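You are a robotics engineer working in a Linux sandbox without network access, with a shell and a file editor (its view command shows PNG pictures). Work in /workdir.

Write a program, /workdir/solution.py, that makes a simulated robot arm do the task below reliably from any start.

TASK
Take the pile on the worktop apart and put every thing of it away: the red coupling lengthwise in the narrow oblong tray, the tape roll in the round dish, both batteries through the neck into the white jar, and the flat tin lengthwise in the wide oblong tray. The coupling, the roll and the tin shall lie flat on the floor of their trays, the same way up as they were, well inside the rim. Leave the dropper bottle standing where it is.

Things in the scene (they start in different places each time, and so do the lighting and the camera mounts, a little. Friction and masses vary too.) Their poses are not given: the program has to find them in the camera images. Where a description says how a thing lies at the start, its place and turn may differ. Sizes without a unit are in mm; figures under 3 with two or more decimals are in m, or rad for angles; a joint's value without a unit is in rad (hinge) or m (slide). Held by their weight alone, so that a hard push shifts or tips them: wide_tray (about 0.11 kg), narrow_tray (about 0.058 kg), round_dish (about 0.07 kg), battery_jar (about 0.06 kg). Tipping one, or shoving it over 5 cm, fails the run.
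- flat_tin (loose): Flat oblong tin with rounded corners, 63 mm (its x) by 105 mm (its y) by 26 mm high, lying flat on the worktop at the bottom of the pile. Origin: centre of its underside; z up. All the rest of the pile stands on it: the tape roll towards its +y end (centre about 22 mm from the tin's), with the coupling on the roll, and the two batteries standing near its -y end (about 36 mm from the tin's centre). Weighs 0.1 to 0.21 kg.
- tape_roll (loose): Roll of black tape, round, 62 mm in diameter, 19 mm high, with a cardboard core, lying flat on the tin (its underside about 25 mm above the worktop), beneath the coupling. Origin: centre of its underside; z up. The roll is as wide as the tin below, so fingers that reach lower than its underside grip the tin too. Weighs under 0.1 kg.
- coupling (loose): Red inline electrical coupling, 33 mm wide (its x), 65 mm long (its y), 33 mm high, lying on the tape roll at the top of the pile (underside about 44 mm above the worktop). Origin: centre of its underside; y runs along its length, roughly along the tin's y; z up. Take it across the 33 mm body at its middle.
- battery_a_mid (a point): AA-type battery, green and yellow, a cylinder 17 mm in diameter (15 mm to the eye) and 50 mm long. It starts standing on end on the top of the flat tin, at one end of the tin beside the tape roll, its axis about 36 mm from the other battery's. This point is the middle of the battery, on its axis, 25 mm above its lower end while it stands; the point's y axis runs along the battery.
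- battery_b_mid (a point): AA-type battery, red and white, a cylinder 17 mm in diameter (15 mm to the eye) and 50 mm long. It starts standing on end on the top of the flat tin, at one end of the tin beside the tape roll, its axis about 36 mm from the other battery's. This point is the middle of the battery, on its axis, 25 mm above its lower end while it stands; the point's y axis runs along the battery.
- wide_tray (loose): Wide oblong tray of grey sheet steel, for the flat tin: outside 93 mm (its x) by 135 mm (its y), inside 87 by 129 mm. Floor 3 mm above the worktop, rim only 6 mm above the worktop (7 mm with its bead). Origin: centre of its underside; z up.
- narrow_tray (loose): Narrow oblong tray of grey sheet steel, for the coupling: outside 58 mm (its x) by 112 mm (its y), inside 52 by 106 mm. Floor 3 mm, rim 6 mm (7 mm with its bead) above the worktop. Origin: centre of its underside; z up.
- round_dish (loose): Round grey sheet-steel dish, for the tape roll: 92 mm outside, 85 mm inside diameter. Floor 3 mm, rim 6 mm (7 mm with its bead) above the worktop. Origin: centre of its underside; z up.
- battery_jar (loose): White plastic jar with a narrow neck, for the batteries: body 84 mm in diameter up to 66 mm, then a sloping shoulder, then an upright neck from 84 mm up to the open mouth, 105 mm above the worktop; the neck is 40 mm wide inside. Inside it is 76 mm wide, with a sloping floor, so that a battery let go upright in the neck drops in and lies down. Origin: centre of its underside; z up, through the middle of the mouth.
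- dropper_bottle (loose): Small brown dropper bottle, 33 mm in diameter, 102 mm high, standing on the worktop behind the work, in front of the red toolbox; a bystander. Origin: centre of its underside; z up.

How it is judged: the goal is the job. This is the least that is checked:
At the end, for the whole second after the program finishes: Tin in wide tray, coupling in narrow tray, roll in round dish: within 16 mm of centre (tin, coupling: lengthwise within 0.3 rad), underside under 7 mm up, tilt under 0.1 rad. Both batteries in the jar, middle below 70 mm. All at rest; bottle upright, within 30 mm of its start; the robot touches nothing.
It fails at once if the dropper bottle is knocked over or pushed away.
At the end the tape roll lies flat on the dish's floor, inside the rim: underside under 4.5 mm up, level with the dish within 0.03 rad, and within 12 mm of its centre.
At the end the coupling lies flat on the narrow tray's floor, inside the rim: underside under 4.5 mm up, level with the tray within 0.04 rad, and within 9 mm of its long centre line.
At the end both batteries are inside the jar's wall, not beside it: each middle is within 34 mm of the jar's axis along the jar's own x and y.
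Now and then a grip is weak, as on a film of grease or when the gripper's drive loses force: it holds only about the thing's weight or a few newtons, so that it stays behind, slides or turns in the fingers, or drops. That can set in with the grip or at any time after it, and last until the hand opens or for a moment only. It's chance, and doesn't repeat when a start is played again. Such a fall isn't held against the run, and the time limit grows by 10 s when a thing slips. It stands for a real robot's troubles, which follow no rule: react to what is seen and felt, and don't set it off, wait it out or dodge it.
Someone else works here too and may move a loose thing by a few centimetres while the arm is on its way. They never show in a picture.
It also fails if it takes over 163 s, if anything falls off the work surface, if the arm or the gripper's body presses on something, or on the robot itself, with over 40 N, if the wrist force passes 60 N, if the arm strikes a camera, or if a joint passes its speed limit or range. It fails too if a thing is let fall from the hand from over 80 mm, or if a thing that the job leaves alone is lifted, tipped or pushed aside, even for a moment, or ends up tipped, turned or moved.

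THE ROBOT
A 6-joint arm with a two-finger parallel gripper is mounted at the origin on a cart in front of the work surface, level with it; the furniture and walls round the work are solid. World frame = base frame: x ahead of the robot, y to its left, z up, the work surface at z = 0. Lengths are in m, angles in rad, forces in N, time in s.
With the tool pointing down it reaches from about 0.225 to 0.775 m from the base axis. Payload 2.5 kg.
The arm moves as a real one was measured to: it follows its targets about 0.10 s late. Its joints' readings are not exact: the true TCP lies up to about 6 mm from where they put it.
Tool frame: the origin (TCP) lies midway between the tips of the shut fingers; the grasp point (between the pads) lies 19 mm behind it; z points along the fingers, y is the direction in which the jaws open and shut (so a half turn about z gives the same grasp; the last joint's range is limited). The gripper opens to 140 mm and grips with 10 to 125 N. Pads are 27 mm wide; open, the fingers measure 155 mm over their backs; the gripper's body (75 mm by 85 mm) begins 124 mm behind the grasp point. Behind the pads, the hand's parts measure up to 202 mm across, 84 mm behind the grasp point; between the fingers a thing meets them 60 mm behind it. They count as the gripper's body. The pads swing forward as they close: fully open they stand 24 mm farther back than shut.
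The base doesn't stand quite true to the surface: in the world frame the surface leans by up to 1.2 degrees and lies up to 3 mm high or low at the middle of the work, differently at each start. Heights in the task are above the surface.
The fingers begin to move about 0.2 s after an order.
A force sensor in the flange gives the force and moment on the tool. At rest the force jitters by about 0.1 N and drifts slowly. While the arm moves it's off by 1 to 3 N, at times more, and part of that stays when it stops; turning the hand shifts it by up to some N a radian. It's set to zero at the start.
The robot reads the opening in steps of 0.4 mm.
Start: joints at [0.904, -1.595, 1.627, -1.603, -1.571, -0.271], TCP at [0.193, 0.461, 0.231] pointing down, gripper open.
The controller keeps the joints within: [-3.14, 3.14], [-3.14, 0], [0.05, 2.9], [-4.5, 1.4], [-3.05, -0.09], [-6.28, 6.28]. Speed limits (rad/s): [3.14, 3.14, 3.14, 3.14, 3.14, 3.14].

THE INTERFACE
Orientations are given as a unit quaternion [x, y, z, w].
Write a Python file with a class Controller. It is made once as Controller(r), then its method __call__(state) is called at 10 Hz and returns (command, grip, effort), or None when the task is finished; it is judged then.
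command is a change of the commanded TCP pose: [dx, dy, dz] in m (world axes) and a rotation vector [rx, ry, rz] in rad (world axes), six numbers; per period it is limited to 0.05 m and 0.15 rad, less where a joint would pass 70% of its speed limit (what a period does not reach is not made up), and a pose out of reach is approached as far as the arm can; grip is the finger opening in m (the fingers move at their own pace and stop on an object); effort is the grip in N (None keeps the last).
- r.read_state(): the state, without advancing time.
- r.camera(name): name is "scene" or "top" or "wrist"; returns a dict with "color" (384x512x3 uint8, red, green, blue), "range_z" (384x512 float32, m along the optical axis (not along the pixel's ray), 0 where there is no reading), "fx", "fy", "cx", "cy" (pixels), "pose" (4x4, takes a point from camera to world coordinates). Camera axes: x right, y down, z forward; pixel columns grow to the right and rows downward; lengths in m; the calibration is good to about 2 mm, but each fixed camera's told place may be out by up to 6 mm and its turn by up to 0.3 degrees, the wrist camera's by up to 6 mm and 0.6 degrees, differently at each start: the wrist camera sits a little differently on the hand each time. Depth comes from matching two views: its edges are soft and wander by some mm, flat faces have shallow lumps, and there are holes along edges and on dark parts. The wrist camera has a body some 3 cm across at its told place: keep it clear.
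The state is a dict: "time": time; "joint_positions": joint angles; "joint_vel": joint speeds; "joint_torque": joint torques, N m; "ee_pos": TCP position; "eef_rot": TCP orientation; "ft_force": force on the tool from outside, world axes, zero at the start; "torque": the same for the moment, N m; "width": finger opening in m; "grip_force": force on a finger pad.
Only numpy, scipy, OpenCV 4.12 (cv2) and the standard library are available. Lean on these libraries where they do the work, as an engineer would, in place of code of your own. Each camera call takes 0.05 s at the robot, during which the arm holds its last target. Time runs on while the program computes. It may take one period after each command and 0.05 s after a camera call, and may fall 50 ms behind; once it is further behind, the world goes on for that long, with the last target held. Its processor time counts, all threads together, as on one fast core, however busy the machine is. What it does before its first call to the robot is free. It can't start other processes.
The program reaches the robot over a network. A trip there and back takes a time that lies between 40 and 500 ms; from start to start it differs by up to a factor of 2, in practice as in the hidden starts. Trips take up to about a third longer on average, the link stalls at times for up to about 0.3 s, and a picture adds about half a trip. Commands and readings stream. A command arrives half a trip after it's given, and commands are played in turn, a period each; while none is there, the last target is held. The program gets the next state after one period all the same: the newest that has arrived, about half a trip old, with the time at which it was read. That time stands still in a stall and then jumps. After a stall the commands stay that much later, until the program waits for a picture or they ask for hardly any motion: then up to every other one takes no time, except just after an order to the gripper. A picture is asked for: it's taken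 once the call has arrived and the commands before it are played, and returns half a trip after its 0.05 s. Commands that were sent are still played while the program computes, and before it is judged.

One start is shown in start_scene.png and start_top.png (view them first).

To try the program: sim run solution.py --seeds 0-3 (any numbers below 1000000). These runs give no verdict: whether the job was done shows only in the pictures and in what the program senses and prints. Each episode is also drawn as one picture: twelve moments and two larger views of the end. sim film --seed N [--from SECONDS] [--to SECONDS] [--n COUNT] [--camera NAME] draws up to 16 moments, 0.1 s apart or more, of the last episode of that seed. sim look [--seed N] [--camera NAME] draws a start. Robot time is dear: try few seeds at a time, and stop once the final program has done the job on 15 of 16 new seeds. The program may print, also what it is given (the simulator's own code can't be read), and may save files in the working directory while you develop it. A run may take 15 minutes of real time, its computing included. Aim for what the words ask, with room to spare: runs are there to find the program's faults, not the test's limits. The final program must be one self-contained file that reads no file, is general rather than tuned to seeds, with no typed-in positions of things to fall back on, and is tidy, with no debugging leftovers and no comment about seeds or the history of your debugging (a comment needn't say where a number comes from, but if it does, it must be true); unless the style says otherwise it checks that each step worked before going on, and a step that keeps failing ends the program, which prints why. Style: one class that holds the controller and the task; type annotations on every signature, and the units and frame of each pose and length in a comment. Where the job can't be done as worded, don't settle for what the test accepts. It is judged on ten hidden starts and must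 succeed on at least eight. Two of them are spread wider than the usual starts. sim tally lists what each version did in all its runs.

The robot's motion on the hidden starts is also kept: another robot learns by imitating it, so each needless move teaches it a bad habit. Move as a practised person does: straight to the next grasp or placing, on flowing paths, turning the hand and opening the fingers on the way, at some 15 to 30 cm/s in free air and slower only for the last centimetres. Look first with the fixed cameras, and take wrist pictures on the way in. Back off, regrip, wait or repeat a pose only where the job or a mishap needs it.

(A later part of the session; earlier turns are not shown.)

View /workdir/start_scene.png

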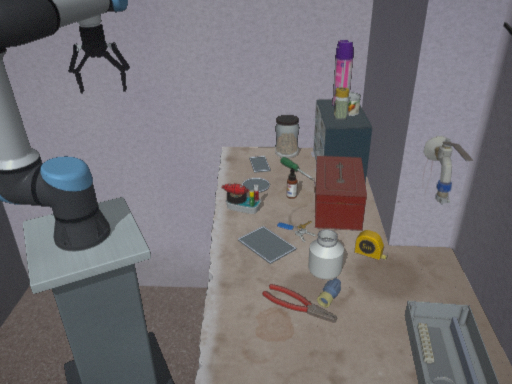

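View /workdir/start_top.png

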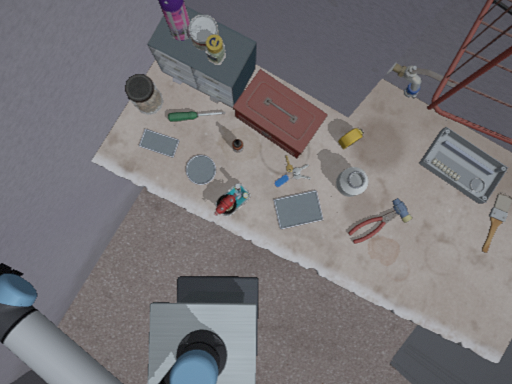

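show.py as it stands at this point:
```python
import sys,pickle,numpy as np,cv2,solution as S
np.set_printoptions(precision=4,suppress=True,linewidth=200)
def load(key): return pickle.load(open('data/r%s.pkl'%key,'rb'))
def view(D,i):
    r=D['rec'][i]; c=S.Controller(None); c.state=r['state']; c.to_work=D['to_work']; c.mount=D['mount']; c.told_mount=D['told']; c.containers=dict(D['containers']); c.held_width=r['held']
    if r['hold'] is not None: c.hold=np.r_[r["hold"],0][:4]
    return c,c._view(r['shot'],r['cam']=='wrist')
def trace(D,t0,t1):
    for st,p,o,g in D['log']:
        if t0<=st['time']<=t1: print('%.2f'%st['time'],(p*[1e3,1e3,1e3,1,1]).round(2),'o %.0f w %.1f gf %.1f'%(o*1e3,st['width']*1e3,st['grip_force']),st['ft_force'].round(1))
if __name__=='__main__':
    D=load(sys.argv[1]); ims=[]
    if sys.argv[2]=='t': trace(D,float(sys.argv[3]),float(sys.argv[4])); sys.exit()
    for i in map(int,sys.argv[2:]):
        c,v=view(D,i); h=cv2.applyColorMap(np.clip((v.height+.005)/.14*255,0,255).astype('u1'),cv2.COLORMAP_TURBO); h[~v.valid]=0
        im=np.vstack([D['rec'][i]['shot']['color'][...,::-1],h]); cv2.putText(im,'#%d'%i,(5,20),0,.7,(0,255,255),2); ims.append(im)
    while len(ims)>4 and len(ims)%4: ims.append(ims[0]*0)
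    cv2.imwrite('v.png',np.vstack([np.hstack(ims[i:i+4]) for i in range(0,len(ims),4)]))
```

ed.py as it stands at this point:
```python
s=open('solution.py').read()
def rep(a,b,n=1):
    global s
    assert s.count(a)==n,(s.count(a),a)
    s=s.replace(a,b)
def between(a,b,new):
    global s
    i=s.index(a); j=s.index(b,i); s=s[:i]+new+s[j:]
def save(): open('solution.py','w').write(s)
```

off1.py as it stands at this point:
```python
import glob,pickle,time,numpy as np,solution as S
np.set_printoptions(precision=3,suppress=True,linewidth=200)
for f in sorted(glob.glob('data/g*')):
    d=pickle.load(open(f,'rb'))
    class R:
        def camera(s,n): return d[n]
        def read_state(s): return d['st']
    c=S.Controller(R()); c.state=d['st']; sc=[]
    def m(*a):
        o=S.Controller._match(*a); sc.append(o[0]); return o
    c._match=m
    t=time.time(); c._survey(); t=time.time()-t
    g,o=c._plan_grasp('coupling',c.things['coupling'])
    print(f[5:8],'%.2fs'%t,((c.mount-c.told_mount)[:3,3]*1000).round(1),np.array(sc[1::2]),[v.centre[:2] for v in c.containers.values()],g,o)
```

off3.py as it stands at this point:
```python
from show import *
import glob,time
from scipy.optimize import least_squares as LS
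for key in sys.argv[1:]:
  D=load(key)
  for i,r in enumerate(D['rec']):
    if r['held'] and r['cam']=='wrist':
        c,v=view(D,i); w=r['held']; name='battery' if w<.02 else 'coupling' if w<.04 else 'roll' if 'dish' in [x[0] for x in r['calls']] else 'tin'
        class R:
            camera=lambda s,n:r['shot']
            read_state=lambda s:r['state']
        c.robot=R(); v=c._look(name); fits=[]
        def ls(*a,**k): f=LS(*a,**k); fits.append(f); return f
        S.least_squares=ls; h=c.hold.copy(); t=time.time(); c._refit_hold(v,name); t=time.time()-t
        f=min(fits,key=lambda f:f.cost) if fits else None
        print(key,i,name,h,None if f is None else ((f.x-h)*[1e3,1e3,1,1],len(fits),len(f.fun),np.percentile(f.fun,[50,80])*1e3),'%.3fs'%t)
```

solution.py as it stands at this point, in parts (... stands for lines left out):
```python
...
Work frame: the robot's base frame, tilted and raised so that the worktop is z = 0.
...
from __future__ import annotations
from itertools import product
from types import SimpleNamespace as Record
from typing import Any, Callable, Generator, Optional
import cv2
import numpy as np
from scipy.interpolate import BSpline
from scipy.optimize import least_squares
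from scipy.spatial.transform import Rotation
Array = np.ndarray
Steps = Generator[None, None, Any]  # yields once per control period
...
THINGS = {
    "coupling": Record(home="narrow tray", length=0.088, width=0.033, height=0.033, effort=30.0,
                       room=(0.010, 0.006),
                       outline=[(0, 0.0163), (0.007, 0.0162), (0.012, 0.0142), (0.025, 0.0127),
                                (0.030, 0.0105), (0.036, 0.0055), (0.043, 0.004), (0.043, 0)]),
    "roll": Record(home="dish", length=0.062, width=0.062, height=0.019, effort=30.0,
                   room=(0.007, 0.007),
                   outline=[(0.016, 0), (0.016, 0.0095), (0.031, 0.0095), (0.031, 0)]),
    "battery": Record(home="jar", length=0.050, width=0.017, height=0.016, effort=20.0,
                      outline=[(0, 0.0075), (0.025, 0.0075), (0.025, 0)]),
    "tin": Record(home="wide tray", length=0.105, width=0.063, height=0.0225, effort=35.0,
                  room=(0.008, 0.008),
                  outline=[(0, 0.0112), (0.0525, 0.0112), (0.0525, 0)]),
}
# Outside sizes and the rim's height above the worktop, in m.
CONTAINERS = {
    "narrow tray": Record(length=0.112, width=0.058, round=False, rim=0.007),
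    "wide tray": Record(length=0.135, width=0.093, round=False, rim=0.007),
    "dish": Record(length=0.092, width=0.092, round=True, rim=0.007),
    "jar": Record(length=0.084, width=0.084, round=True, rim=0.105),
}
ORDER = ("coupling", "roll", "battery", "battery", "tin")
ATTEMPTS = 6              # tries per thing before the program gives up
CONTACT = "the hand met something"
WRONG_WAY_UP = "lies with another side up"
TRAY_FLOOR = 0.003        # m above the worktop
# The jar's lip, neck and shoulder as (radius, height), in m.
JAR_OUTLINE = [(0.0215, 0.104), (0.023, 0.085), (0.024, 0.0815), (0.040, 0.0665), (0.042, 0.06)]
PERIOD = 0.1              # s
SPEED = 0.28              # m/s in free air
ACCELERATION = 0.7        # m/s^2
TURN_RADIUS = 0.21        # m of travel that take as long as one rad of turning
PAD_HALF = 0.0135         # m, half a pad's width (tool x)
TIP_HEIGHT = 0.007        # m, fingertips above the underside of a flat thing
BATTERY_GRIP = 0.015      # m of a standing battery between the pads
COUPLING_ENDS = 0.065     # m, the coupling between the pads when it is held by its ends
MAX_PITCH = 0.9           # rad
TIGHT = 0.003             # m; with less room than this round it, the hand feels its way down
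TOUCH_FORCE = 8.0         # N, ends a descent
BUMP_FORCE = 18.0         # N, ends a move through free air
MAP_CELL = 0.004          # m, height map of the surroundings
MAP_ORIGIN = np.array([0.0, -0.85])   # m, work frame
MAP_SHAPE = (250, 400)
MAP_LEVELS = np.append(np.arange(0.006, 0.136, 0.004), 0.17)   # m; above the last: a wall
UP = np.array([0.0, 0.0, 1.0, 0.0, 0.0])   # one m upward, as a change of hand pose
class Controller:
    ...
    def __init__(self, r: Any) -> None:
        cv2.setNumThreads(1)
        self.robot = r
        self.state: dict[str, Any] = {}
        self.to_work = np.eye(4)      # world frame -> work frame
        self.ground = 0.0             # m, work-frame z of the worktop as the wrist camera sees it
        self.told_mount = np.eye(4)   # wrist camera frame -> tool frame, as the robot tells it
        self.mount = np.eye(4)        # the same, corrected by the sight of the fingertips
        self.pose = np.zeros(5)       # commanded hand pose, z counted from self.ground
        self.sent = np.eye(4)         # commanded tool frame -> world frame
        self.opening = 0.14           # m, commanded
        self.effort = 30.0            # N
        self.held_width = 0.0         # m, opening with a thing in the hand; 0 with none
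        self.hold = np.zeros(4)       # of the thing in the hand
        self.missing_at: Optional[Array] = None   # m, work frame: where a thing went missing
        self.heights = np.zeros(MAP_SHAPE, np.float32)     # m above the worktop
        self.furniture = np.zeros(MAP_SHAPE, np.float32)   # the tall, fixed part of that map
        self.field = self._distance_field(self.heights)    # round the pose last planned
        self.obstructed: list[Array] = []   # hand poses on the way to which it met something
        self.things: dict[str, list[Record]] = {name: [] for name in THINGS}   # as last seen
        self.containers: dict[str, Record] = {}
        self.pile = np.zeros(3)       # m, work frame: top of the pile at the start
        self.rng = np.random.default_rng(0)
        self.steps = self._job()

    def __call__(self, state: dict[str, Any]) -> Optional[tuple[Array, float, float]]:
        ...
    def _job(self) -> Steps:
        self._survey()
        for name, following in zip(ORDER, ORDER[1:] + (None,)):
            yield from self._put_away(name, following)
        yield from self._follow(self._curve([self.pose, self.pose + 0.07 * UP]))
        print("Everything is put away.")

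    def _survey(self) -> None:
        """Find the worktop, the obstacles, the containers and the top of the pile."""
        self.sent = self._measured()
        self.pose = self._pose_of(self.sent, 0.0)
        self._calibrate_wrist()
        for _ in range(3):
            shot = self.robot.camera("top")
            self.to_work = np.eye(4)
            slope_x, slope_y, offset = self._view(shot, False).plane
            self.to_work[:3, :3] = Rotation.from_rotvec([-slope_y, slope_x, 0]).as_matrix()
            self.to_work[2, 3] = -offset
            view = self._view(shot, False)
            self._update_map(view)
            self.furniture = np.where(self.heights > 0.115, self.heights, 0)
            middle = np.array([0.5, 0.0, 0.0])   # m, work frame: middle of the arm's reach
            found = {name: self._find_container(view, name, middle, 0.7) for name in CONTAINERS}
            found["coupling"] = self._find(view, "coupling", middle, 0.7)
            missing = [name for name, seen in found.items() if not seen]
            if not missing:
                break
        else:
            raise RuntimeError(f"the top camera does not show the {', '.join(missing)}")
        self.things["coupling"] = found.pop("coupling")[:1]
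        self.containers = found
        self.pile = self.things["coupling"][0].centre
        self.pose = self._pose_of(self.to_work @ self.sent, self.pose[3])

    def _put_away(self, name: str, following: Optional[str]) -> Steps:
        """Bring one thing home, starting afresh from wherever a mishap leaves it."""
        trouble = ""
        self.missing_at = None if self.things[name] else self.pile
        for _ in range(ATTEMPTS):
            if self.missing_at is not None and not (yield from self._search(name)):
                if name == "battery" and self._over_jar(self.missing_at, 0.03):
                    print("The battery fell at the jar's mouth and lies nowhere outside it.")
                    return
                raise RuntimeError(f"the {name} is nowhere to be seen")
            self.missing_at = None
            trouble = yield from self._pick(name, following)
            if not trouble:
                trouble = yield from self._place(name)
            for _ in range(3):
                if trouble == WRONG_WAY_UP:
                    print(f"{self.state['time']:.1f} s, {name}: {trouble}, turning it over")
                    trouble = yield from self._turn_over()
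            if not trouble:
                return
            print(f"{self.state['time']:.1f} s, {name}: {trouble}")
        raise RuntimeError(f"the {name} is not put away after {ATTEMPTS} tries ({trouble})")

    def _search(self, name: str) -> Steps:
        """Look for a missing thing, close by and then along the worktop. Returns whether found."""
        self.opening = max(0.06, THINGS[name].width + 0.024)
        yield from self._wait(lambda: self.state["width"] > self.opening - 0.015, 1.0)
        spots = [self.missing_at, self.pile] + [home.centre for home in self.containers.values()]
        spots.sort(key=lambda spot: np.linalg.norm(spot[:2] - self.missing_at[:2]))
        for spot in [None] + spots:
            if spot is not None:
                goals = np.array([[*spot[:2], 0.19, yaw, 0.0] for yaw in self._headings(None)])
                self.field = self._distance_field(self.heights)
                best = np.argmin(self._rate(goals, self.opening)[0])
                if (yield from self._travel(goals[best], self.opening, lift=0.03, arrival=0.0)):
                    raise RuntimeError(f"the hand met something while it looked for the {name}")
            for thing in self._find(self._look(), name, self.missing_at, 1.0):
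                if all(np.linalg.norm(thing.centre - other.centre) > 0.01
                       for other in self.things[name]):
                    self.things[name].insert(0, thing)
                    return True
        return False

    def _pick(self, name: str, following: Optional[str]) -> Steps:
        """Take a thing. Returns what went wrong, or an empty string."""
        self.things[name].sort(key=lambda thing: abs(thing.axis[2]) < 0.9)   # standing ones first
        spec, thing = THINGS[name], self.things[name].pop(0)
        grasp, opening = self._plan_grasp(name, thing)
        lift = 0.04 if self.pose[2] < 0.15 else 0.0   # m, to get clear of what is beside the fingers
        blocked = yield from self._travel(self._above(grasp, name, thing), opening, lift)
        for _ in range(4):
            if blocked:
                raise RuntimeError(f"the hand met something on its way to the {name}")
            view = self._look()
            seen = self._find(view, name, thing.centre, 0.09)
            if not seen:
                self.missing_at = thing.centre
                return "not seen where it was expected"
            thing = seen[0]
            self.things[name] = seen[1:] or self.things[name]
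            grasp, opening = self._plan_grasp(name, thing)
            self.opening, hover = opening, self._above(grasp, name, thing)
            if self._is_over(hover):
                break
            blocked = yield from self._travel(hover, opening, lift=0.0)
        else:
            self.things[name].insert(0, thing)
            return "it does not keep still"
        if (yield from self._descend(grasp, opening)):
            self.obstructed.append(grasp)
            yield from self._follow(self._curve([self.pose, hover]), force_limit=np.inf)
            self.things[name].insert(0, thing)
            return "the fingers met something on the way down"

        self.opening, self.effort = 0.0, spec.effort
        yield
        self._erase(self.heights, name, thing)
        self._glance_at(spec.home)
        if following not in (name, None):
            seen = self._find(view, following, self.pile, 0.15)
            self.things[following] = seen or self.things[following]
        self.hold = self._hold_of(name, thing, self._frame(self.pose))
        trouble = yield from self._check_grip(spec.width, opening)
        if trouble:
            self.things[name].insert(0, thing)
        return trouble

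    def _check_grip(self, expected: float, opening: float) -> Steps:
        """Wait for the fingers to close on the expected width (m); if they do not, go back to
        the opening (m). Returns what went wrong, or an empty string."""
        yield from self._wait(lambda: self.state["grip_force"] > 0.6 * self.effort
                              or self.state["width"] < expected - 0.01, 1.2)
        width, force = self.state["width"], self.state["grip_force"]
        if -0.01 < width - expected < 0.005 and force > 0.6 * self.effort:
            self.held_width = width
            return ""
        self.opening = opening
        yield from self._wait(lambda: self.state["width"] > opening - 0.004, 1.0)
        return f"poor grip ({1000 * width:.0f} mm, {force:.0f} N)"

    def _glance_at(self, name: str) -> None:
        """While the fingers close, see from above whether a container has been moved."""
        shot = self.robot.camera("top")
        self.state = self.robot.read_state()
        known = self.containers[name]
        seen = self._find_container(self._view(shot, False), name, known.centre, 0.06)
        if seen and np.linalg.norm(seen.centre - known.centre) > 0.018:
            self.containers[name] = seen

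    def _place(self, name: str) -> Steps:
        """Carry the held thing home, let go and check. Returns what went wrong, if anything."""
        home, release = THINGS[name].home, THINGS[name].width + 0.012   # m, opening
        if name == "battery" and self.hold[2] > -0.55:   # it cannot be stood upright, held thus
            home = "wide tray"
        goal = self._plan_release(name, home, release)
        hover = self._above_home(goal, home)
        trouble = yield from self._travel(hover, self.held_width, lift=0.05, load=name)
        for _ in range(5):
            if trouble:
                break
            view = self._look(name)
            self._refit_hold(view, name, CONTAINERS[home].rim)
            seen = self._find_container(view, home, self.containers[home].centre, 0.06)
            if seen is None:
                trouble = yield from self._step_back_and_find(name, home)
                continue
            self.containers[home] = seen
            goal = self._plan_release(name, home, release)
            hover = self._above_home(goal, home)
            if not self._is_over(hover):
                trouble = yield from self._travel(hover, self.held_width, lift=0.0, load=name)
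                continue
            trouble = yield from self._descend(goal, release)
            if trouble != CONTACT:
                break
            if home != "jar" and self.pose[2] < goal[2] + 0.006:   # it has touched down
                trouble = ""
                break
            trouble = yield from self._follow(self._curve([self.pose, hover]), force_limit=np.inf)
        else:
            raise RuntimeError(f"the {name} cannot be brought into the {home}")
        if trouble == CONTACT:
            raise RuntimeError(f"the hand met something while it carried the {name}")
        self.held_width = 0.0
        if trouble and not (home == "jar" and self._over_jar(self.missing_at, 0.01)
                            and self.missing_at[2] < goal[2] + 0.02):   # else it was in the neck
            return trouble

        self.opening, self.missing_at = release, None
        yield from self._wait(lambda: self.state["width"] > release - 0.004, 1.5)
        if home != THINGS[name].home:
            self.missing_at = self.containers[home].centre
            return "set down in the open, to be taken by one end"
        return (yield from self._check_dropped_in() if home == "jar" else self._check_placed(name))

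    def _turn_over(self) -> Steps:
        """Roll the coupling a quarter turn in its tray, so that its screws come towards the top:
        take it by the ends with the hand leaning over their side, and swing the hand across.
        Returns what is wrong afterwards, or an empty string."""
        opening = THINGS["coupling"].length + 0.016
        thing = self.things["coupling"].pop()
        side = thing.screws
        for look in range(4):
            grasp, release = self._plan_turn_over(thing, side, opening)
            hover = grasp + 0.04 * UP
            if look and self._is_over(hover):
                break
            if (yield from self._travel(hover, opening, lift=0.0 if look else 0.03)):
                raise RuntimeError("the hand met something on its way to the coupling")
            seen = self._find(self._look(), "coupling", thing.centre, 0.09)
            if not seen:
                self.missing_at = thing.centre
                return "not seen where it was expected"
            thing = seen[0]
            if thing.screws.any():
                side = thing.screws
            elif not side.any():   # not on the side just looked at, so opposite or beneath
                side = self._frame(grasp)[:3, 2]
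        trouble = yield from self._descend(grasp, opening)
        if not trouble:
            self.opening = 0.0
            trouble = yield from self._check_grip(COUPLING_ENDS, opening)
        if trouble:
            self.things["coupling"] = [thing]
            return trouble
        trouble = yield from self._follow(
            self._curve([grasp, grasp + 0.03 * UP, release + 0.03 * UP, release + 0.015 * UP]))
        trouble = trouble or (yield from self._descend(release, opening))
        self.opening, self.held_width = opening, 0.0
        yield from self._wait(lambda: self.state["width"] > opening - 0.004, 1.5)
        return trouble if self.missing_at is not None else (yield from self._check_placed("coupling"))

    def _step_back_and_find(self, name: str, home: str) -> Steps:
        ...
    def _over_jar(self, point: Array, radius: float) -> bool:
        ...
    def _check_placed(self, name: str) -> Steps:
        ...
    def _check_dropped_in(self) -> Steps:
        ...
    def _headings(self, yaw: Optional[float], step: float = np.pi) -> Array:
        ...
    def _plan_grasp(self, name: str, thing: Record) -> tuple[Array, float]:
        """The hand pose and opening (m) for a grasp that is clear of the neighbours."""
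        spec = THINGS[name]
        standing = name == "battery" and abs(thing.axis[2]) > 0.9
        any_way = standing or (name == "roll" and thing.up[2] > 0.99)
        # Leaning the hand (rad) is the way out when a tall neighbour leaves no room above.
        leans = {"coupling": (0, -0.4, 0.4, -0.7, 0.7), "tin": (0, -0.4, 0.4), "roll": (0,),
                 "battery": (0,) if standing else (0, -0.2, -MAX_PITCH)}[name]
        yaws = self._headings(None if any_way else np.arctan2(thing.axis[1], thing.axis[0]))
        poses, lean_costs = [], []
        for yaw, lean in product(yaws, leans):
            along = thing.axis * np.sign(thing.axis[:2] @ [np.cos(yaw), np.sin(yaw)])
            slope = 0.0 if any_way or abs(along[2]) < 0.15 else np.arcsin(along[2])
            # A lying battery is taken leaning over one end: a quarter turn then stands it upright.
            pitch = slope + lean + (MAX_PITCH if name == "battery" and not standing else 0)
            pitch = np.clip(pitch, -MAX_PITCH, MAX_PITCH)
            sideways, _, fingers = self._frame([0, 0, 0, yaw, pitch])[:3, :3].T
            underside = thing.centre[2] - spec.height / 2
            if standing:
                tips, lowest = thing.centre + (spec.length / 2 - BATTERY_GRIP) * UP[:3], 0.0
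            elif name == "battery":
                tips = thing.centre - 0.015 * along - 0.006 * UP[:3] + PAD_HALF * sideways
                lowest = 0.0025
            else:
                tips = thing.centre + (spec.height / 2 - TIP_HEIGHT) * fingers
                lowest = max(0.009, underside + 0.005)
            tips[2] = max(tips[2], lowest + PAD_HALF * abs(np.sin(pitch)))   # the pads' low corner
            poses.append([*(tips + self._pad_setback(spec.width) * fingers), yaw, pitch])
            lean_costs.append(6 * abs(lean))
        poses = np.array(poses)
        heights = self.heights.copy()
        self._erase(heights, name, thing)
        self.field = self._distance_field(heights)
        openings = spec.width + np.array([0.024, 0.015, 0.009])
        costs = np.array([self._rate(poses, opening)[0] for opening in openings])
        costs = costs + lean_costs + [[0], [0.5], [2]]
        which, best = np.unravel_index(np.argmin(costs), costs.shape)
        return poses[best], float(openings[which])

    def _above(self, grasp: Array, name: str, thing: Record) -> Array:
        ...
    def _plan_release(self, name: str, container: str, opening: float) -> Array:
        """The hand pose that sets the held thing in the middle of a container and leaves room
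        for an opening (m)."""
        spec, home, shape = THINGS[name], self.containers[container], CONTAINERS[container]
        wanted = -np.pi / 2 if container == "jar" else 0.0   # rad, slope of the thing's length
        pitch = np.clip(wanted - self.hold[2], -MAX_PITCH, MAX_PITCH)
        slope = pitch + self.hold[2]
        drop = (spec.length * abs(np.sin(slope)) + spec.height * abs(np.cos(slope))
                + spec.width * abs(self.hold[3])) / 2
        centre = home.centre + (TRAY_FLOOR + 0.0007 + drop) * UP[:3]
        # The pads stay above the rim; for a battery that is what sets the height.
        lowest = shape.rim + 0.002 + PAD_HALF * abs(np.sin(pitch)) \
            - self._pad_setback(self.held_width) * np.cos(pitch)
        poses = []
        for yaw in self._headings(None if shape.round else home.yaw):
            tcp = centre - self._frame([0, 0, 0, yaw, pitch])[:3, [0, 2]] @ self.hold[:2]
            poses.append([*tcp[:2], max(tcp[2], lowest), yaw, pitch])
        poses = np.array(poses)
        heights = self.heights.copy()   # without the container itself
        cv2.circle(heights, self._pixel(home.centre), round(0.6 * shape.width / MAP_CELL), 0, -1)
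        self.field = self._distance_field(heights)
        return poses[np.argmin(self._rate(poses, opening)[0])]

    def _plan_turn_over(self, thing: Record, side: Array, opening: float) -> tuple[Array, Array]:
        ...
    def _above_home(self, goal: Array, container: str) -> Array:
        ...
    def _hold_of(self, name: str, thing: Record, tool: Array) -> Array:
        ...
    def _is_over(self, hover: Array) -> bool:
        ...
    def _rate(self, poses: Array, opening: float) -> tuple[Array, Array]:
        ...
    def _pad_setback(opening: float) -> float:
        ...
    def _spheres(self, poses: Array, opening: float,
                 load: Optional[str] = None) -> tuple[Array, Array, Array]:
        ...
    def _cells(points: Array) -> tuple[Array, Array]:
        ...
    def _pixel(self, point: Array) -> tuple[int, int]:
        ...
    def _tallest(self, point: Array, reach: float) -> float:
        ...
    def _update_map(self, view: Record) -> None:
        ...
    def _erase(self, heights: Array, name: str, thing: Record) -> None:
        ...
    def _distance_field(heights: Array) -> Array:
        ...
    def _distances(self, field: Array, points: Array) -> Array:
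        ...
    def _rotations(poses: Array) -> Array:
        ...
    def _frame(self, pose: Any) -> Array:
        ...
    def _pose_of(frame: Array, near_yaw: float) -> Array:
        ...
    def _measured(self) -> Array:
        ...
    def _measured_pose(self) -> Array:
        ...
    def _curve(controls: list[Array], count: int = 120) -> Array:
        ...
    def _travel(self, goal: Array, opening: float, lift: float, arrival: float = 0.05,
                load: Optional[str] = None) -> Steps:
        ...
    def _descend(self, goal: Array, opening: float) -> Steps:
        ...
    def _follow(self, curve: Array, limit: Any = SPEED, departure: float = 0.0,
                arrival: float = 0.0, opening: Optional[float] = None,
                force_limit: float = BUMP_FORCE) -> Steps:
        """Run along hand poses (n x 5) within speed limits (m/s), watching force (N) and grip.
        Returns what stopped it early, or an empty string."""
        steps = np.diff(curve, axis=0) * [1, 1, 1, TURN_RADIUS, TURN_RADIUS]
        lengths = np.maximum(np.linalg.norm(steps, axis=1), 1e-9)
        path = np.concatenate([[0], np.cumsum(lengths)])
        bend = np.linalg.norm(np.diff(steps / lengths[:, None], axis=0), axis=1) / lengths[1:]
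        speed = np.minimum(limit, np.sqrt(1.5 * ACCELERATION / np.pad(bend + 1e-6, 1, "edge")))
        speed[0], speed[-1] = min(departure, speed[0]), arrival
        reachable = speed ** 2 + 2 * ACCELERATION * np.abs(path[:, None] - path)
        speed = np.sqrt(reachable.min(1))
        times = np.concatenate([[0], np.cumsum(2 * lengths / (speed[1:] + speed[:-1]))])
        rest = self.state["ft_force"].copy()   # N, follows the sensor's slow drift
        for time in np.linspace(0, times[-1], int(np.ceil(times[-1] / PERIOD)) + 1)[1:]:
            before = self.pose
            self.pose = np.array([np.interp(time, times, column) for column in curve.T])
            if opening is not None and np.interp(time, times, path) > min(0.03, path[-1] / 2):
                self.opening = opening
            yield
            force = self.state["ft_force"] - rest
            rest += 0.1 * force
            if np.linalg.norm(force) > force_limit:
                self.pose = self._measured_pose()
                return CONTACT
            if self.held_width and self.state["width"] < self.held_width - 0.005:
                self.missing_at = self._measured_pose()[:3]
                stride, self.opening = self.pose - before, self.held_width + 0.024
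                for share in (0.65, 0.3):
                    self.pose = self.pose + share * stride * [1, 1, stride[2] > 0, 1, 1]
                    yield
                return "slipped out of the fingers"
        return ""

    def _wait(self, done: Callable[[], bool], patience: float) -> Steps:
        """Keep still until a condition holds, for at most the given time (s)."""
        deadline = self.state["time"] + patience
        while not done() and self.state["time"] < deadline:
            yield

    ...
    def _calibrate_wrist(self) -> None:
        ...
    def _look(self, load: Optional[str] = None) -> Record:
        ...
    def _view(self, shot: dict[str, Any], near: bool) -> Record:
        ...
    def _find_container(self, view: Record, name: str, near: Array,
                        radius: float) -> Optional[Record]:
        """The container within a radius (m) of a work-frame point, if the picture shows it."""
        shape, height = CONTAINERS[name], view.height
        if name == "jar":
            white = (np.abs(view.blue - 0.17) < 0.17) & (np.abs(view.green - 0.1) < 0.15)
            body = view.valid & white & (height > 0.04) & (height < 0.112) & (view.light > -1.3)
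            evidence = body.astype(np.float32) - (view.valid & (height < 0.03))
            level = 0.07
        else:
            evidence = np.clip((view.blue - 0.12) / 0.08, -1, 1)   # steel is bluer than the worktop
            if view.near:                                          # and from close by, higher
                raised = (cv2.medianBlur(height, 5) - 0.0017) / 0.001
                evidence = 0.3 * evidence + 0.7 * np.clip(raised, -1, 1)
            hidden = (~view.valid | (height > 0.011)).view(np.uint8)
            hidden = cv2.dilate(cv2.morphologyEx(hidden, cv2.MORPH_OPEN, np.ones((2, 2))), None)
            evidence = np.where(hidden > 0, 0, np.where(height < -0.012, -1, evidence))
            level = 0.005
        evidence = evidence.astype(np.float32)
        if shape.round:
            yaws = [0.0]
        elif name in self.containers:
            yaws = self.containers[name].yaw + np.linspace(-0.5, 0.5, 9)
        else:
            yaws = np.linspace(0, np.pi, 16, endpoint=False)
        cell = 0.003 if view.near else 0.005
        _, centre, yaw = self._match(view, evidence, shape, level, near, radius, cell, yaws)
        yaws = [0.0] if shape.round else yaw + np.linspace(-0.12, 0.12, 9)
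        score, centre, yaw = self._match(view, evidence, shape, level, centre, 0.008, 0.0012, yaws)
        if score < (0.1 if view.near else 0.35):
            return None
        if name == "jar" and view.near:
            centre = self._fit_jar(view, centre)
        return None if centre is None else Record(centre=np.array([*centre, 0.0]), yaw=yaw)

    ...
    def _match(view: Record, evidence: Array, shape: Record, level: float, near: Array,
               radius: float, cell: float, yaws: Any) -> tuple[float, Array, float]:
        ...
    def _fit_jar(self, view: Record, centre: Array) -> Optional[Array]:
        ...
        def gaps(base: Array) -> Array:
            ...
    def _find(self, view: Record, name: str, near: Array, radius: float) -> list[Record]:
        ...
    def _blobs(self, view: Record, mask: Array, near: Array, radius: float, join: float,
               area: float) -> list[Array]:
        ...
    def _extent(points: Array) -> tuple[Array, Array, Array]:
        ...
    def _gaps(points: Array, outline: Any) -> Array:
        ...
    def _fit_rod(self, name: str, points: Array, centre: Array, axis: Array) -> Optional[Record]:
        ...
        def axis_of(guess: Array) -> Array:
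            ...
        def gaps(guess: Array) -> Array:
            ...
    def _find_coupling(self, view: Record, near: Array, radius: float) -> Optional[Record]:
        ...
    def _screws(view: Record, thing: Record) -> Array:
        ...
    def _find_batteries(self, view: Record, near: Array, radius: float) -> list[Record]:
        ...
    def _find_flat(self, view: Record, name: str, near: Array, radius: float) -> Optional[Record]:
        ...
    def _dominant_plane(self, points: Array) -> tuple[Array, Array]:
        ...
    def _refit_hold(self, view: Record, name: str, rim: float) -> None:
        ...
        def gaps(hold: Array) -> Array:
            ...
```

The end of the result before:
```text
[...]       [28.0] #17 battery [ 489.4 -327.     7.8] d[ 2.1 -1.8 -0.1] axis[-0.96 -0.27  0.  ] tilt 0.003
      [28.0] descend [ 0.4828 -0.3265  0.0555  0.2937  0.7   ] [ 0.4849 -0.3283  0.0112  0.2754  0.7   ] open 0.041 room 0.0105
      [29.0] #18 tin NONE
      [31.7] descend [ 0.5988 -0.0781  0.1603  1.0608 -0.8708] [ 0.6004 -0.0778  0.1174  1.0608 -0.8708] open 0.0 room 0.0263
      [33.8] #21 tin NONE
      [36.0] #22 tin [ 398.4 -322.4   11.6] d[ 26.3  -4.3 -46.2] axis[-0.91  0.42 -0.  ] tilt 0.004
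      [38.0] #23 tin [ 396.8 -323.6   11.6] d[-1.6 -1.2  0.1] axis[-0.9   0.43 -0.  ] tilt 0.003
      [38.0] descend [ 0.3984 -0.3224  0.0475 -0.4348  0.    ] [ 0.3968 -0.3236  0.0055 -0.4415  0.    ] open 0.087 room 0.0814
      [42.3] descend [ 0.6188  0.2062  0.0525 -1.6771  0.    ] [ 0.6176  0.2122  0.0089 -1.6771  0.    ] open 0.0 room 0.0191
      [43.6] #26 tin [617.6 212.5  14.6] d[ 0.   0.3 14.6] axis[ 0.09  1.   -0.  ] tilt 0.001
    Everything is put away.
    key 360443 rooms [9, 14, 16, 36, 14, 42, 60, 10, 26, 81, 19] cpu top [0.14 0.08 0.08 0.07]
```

```bash
cd /workdir; sed -i 's/c._refit_hold(v,name)/c._refit_hold(v,name,.105 if name=="battery" else .007)/' off3.py; python3 off3.py 360443 357332 330107 | grep -E "battery \[" | head -12 | cut -c1-170; python3 show.py 360443 t 22 24.2 | awk 'NR%2'; python3 - <<'E'
from ed import *
rep("""        for name, following in zip(ORDER, ORDER[1:] + (None,)):
            yield""","""        for name, following in ORDER:
            yield""")
rep("""ORDER = ("coupling", "roll", "battery", "battery", "tin")""","""# Each thing to put away, and the one to look out for while taking it.
ORDER = (("coupling", "roll"), ("roll", "battery"), ("battery", "tin"), ("battery", "tin"),
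         ("tin", None))""")
rep("if following not in (name, None):","if following:")
rep("lean_costs.append(6 * abs(lean))","lean_costs.append(3 * abs(lean) + 20 * abs(lean) ** 3)")
rep("""        for yaw in self._headings(None if shape.round else home.yaw):""","""        for yaw in self._headings(None if shape.round or name == "battery" else home.yaw):""")
rep("""        return poses[np.argmin(self._rate(poses, opening)[0])]
""","""        costs = self._rate(poses, opening)[0]
        if name == "battery" and container != "jar":   # it is to be taken again, leaning
            costs += self._rate(poses * [1, 1, 2, 1, 0] + [0, 0, 0, 0, MAX_PITCH], opening)[0]
        return poses[np.argmin(costs)]
""")
save()
E
```

```text
360443 15 battery [ 0.      0.0101 -1.5708  0.    ] (array([-1.2042,  2.4571,  0.0039,  0.    ]), 1, 171, array([0.2709, 0.7113])) 0.005s
360443 19 battery [ 0.0014  0.0057 -0.7     0.    ] (array([-1.0167,  1.0785, -0.0115,  0.    ]), 1, 256, array([0.4145, 0.8224])) 0.005s
357332 16 battery [ 0.      0.0101 -1.5708  0.    ] (array([-1.3284,  2.0782,  0.0033,  0.    ]), 1, 167, array([0.2931, 0.7352])) 0.004s
357332 20 battery [ 0.0015 -0.0053 -0.      0.    ] None 0.000s
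357332 24 battery [ 0.0015 -0.0061 -0.      0.    ] None 0.000s
357332 28 battery [ 0.0015 -0.0059 -0.      0.    ] None 0.000s
357332 32 battery [ 0.0015 -0.006  -0.      0.    ] None 0.001s
357332 36 battery [ 0.0015 -0.006  -0.      0.    ] None 0.000s
357332 40 battery [ 0.0015 -0.006  -0.      0.    ] None 0.000s
330107 17 battery [ 0.0013  0.0058 -0.7     0.    ] (array([ 0.9381,  0.1702, -0.0063,  0.    ]), 1, 265, array([0.3711, 0.7678])) 0.006s
330107 24 battery [ 0.      0.0101 -1.5708  0.    ] (array([-1.8751, -0.1571, -0.018 ,  0.    ]), 1, 171, array([0.3548, 0.7212])) 0.004s
22.00 [ 436.77 -322.07   60.5    -1.28    0.  ] o 0 w 40.8 gf 0.0 [-3.8  7.4  0.3]
22.34 [ 436.78 -322.07   64.09   -1.28    0.  ] o 0 w 15.1 gf 20.8 [-3.3  7.6  1.6]
22.55 [ 438.   -320.26   91.6    -1.28    0.  ] o 0 w 15.1 gf 20.7 [-3.1  7.  -1.2]
22.75 [ 454.28 -296.14  116.9    -1.28    0.  ] o 0 w 14.7 gf 24.1 [-3.4  6.9 -0.4]
22.95 [ 484.05 -252.03  133.12   -1.28    0.  ] o 0 w 14.7 gf 24.1 [-4.2  5.9  0.5]
23.14 [ 514.27 -207.26  147.58   -1.28    0.  ] o 0 w 14.7 gf 24.1 [-3.9  7.1 -0.5]
23.35 [ 544.48 -162.49  162.03   -1.28    0.  ] o 0 w 14.7 gf 24.1 [-3.8  6.2  0.3]
23.54 [ 573.85 -118.97  175.06   -1.28    0.  ] o 0 w 14.7 gf 24.1 [-3.5  5.7  0.1]
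23.74 [591.13 -93.37 172.57  -1.28   0.  ] o 0 w 14.7 gf 24.1 [-3.7  7.1 -0.3]
23.95 [595.09 -86.62 158.1   -1.28  -0.  ] o 0 w 14.7 gf 24.1 [-2.4  8.1  0.9]
```

```bash
cd /workdir; python3 - <<'E'
from ed import *
between("    def _survey(","    def _put_away(",'''    def _survey(self) -> None:
        """Find the worktop, the obstacles, the containers and the top of the pile."""
        self.sent = self._measured()
        self._calibrate_wrist()
        shot = self.robot.camera("top")
        slope_x, slope_y, offset = self._view(shot, False).plane
        self.to_work[:3, :3] = Rotation.from_rotvec([-slope_y, slope_x, 0]).as_matrix()
        self.to_work[2, 3] = -offset
        self.pose = self._pose_of(self.to_work @ self.sent, 0.0)
        view = self._view(shot, False)
        self._update_map(view)
        self.furniture = np.where(self.heights > 0.115, self.heights, 0)
        missing = self._take_stock(view)
        if missing:
            missing = self._take_stock(self._view(self.robot.camera("scene"), False))
        if missing:
            raise RuntimeError(f"the fixed cameras do not show the {', '.join(missing)}")
        self.pile = self.things["coupling"][0].centre

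    def _take_stock(self, view: Record) -> list[str]:
        """Look for the containers and the coupling within reach. Returns those still missing."""
        ahead, reach = np.array([0.5, 0.0, 0.0]), 0.7   # m, work frame: covers the arm's range
        for name in CONTAINERS.keys() - self.containers.keys():
            seen = self._find_container(view, name, ahead, reach)
            if seen:
                self.containers[name] = seen
        self.things["coupling"] = self.things["coupling"] or self._find(view, "coupling", ahead, reach)
        return [name for name in CONTAINERS if name not in self.containers] \\
            + ([] if self.things["coupling"] else ["coupling"])

''')
between('        shot = self.robot.camera("top")\n        self.state = self.robot.read_state()\n        known',"    def _place(",'''        known = self.containers[name]
        if known.seen_close:
            return
        shot = self.robot.camera("top")
        self.state = self.robot.read_state()
        seen = self._find_container(self._view(shot, False), name, known.centre, 0.06)
        if seen and np.linalg.norm(seen.centre - known.centre) > 0.008:
            self.containers[name] = seen

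''')
rep("        return None if centre is None else Record(centre=np.array([*centre, 0.0]), yaw=yaw)","        if centre is None:\n            return None\n        return Record(centre=np.array([*centre, 0.0]), yaw=yaw, seen_close=view.near)")
rep("""        speed = np.minimum(limit, np.sqrt(""","""        limit = limit * (1 - 0.4 * np.abs(curve[:, 4]))   # a leaning hand needs faster wrist joints
        speed = np.minimum(limit, np.sqrt(""")
rep("""        self.opening = opening
        yield from self._wait(lambda: self.state["width"] > opening - 0.004, 1.0)
""","""        yield from self._open(opening)
""")
rep("""        self.opening, self.missing_at = release, None
        yield from self._wait(lambda: self.state["width"] > release - 0.004, 1.5)
""","""        self.missing_at = None
        yield from self._open(release)
""")
rep("""        self.opening, self.held_width = opening, 0.0
        yield from self._wait(lambda: self.state["width"] > opening - 0.004, 1.5)
""","""        yield from self._open(opening)
""")
rep("""        self.opening = max(0.06, THINGS[name].width + 0.024)
        yield from self._wait(lambda: self.state["width"] > self.opening - 0.015, 1.0)
""","""        yield from self._open(max(0.06, THINGS[name].width + 0.024))
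""")
rep("""        self.held_width = 0.0
        if trouble and not (home""","""        if trouble and not (home""")
rep("""                stride, self.opening = self.pose - before, self.held_width + 0.024
""","""                self.opening, self.held_width = self.held_width + 0.024, 0.0
                stride = self.pose - before
""")
rep("    def _wait(",'''    def _open(self, opening: float) -> Steps:
        """Open the fingers (m) with the arm at rest. Should the robot have cut a command short,
        carry on from where it really stands."""
        self.opening, self.held_width = opening, 0.0
        yield from self._wait(lambda: self.state["width"] > opening - 0.004, 1.5)
        at_rest = np.abs(self.state["joint_vel"]).max() < 0.01
        if at_rest and np.linalg.norm((self._measured_pose() - self.pose)[:3]) > 0.003:
            self.pose, self.sent = self._measured_pose(), self._measured()

    def _wait(''')
save()
E
cat > off1.py <<'E'
import glob,pickle,time,numpy as np,solution as S
np.set_printoptions(precision=2,suppress=True,linewidth=200)
fs=[(f,pickle.load(open(f,'rb'))) for f in sorted(glob.glob('data/g*'))]
for f in sorted(glob.glob('data/r*')):
    D=pickle.load(open(f,'rb')); fs.append((f,dict(wrist=D['rec'][0]['shot'],top=D['rec'][1]['shot'],st=D['rec'][0]['state'])))
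for f,d in fs:
    class R:
        def camera(s,n): return d[n]
        def read_state(s): return d['st']
    c=S.Controller(R()); c.state=d['st']; sc=[]
    def m(*a):
        o=S.Controller._match(*a); sc.append(o[0]); return o
    c._match=m; c._survey(); out=[f[5:12],np.sort(sc[1::2])]
    if 'scene' in d:
        top=c.containers; c.containers={}; p=c.pile; c.things['coupling']=[]; sc.clear()
        out+=[c._take_stock(c._view(d['scene'],False)),np.sort(sc[1::2]),{k[:4]:int(1e3*np.linalg.norm(v.centre-top[k].centre)) for k,v in c.containers.items()},[int(1e3*np.linalg.norm(t.centre-p)) for t in c.things['coupling']]]
    print(*out)
E
python3 off1.py
```

```text
g0_4047 [0.68 0.92 0.93 0.94] ['coupling'] [0.44 0.52 0.65 0.73] {'narr': 11, 'jar': 49, 'dish': 9, 'wide': 11} []
g10_390 [0.62 0.83 0.86 0.89] ['jar', 'coupling'] [0.35 0.66 0.82 0.83] {'narr': 3, 'dish': 1, 'wide': 2} []
g11_349 [0.59 0.84 0.9  0.91] ['jar', 'coupling'] [0.34 0.67 0.78 0.89] {'narr': 2, 'dish': 2, 'wide': 5} []
g1_3828 [0.65 0.85 0.85 0.86] ['jar', 'coupling'] [0.35 0.79 0.84 0.86] {'narr': 7, 'dish': 7, 'wide': 7} []
g2_3560 [0.6  0.71 0.71 0.73] ['jar', 'coupling'] [0.34 0.84 0.84 0.9 ] {'narr': 6, 'dish': 7, 'wide': 6} []
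g3_4003 [0.58 0.7  0.86 0.86] ['coupling'] [0.46 0.68 0.8  0.91] {'narr': 6, 'jar': 48, 'dish': 7, 'wide': 9} []
g4_3592 [0.63 0.86 0.88 0.88] ['coupling'] [0.36 0.7  0.88 0.89] {'narr': 2, 'jar': 50, 'dish': 1, 'wide': 1} []
g5_3634 [0.65 0.82 0.87 0.88] ['jar', 'coupling'] [0.35 0.64 0.73 0.79] {'narr': 7, 'dish': 9, 'wide': 9} []
g6_3863 [0.6  0.77 0.8  0.8 ] ['coupling'] [0.38 0.74 0.76 0.85] {'narr': 2, 'jar': 52, 'dish': 2, 'wide': 2} []
g7_3706 [0.63 0.83 0.87 0.87] ['coupling'] [0.35 0.41 0.62 0.77] {'narr': 3, 'jar': 58, 'dish': 5, 'wide': 2} []
g8_3750 [0.58 0.87 0.87 0.89] ['coupling'] [0.46 0.74 0.75 0.9 ] {'narr': 14, 'jar': 52, 'dish': 11, 'wide': 14} []
g9_3672 [0.66 0.74 0.82 0.83] ['coupling'] [0.39 0.74 0.75 0.76] {'narr': 9, 'jar': 39, 'dish': 8, 'wide': 10} []
Traceback (most recent call last):
  File "/workdir/off1.py", line 13, in <module>
    c._match=m; c._survey(); out=[f[5:12],np.sort(sc[1::2])]
                ~~~~~~~~~^^
  File "/workdir/solution.py", line 147, in _survey
    missing = self._take_stock(self._view(self.robot.camera("scene"), False))
                                          ~~~~~~~~~~~~~~~~~^^^^^^^^^
  File "/workdir/off1.py", line 8, in camera
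    def camera(s,n): return d[n]
                            ~^^^
KeyError: 'scene'
```

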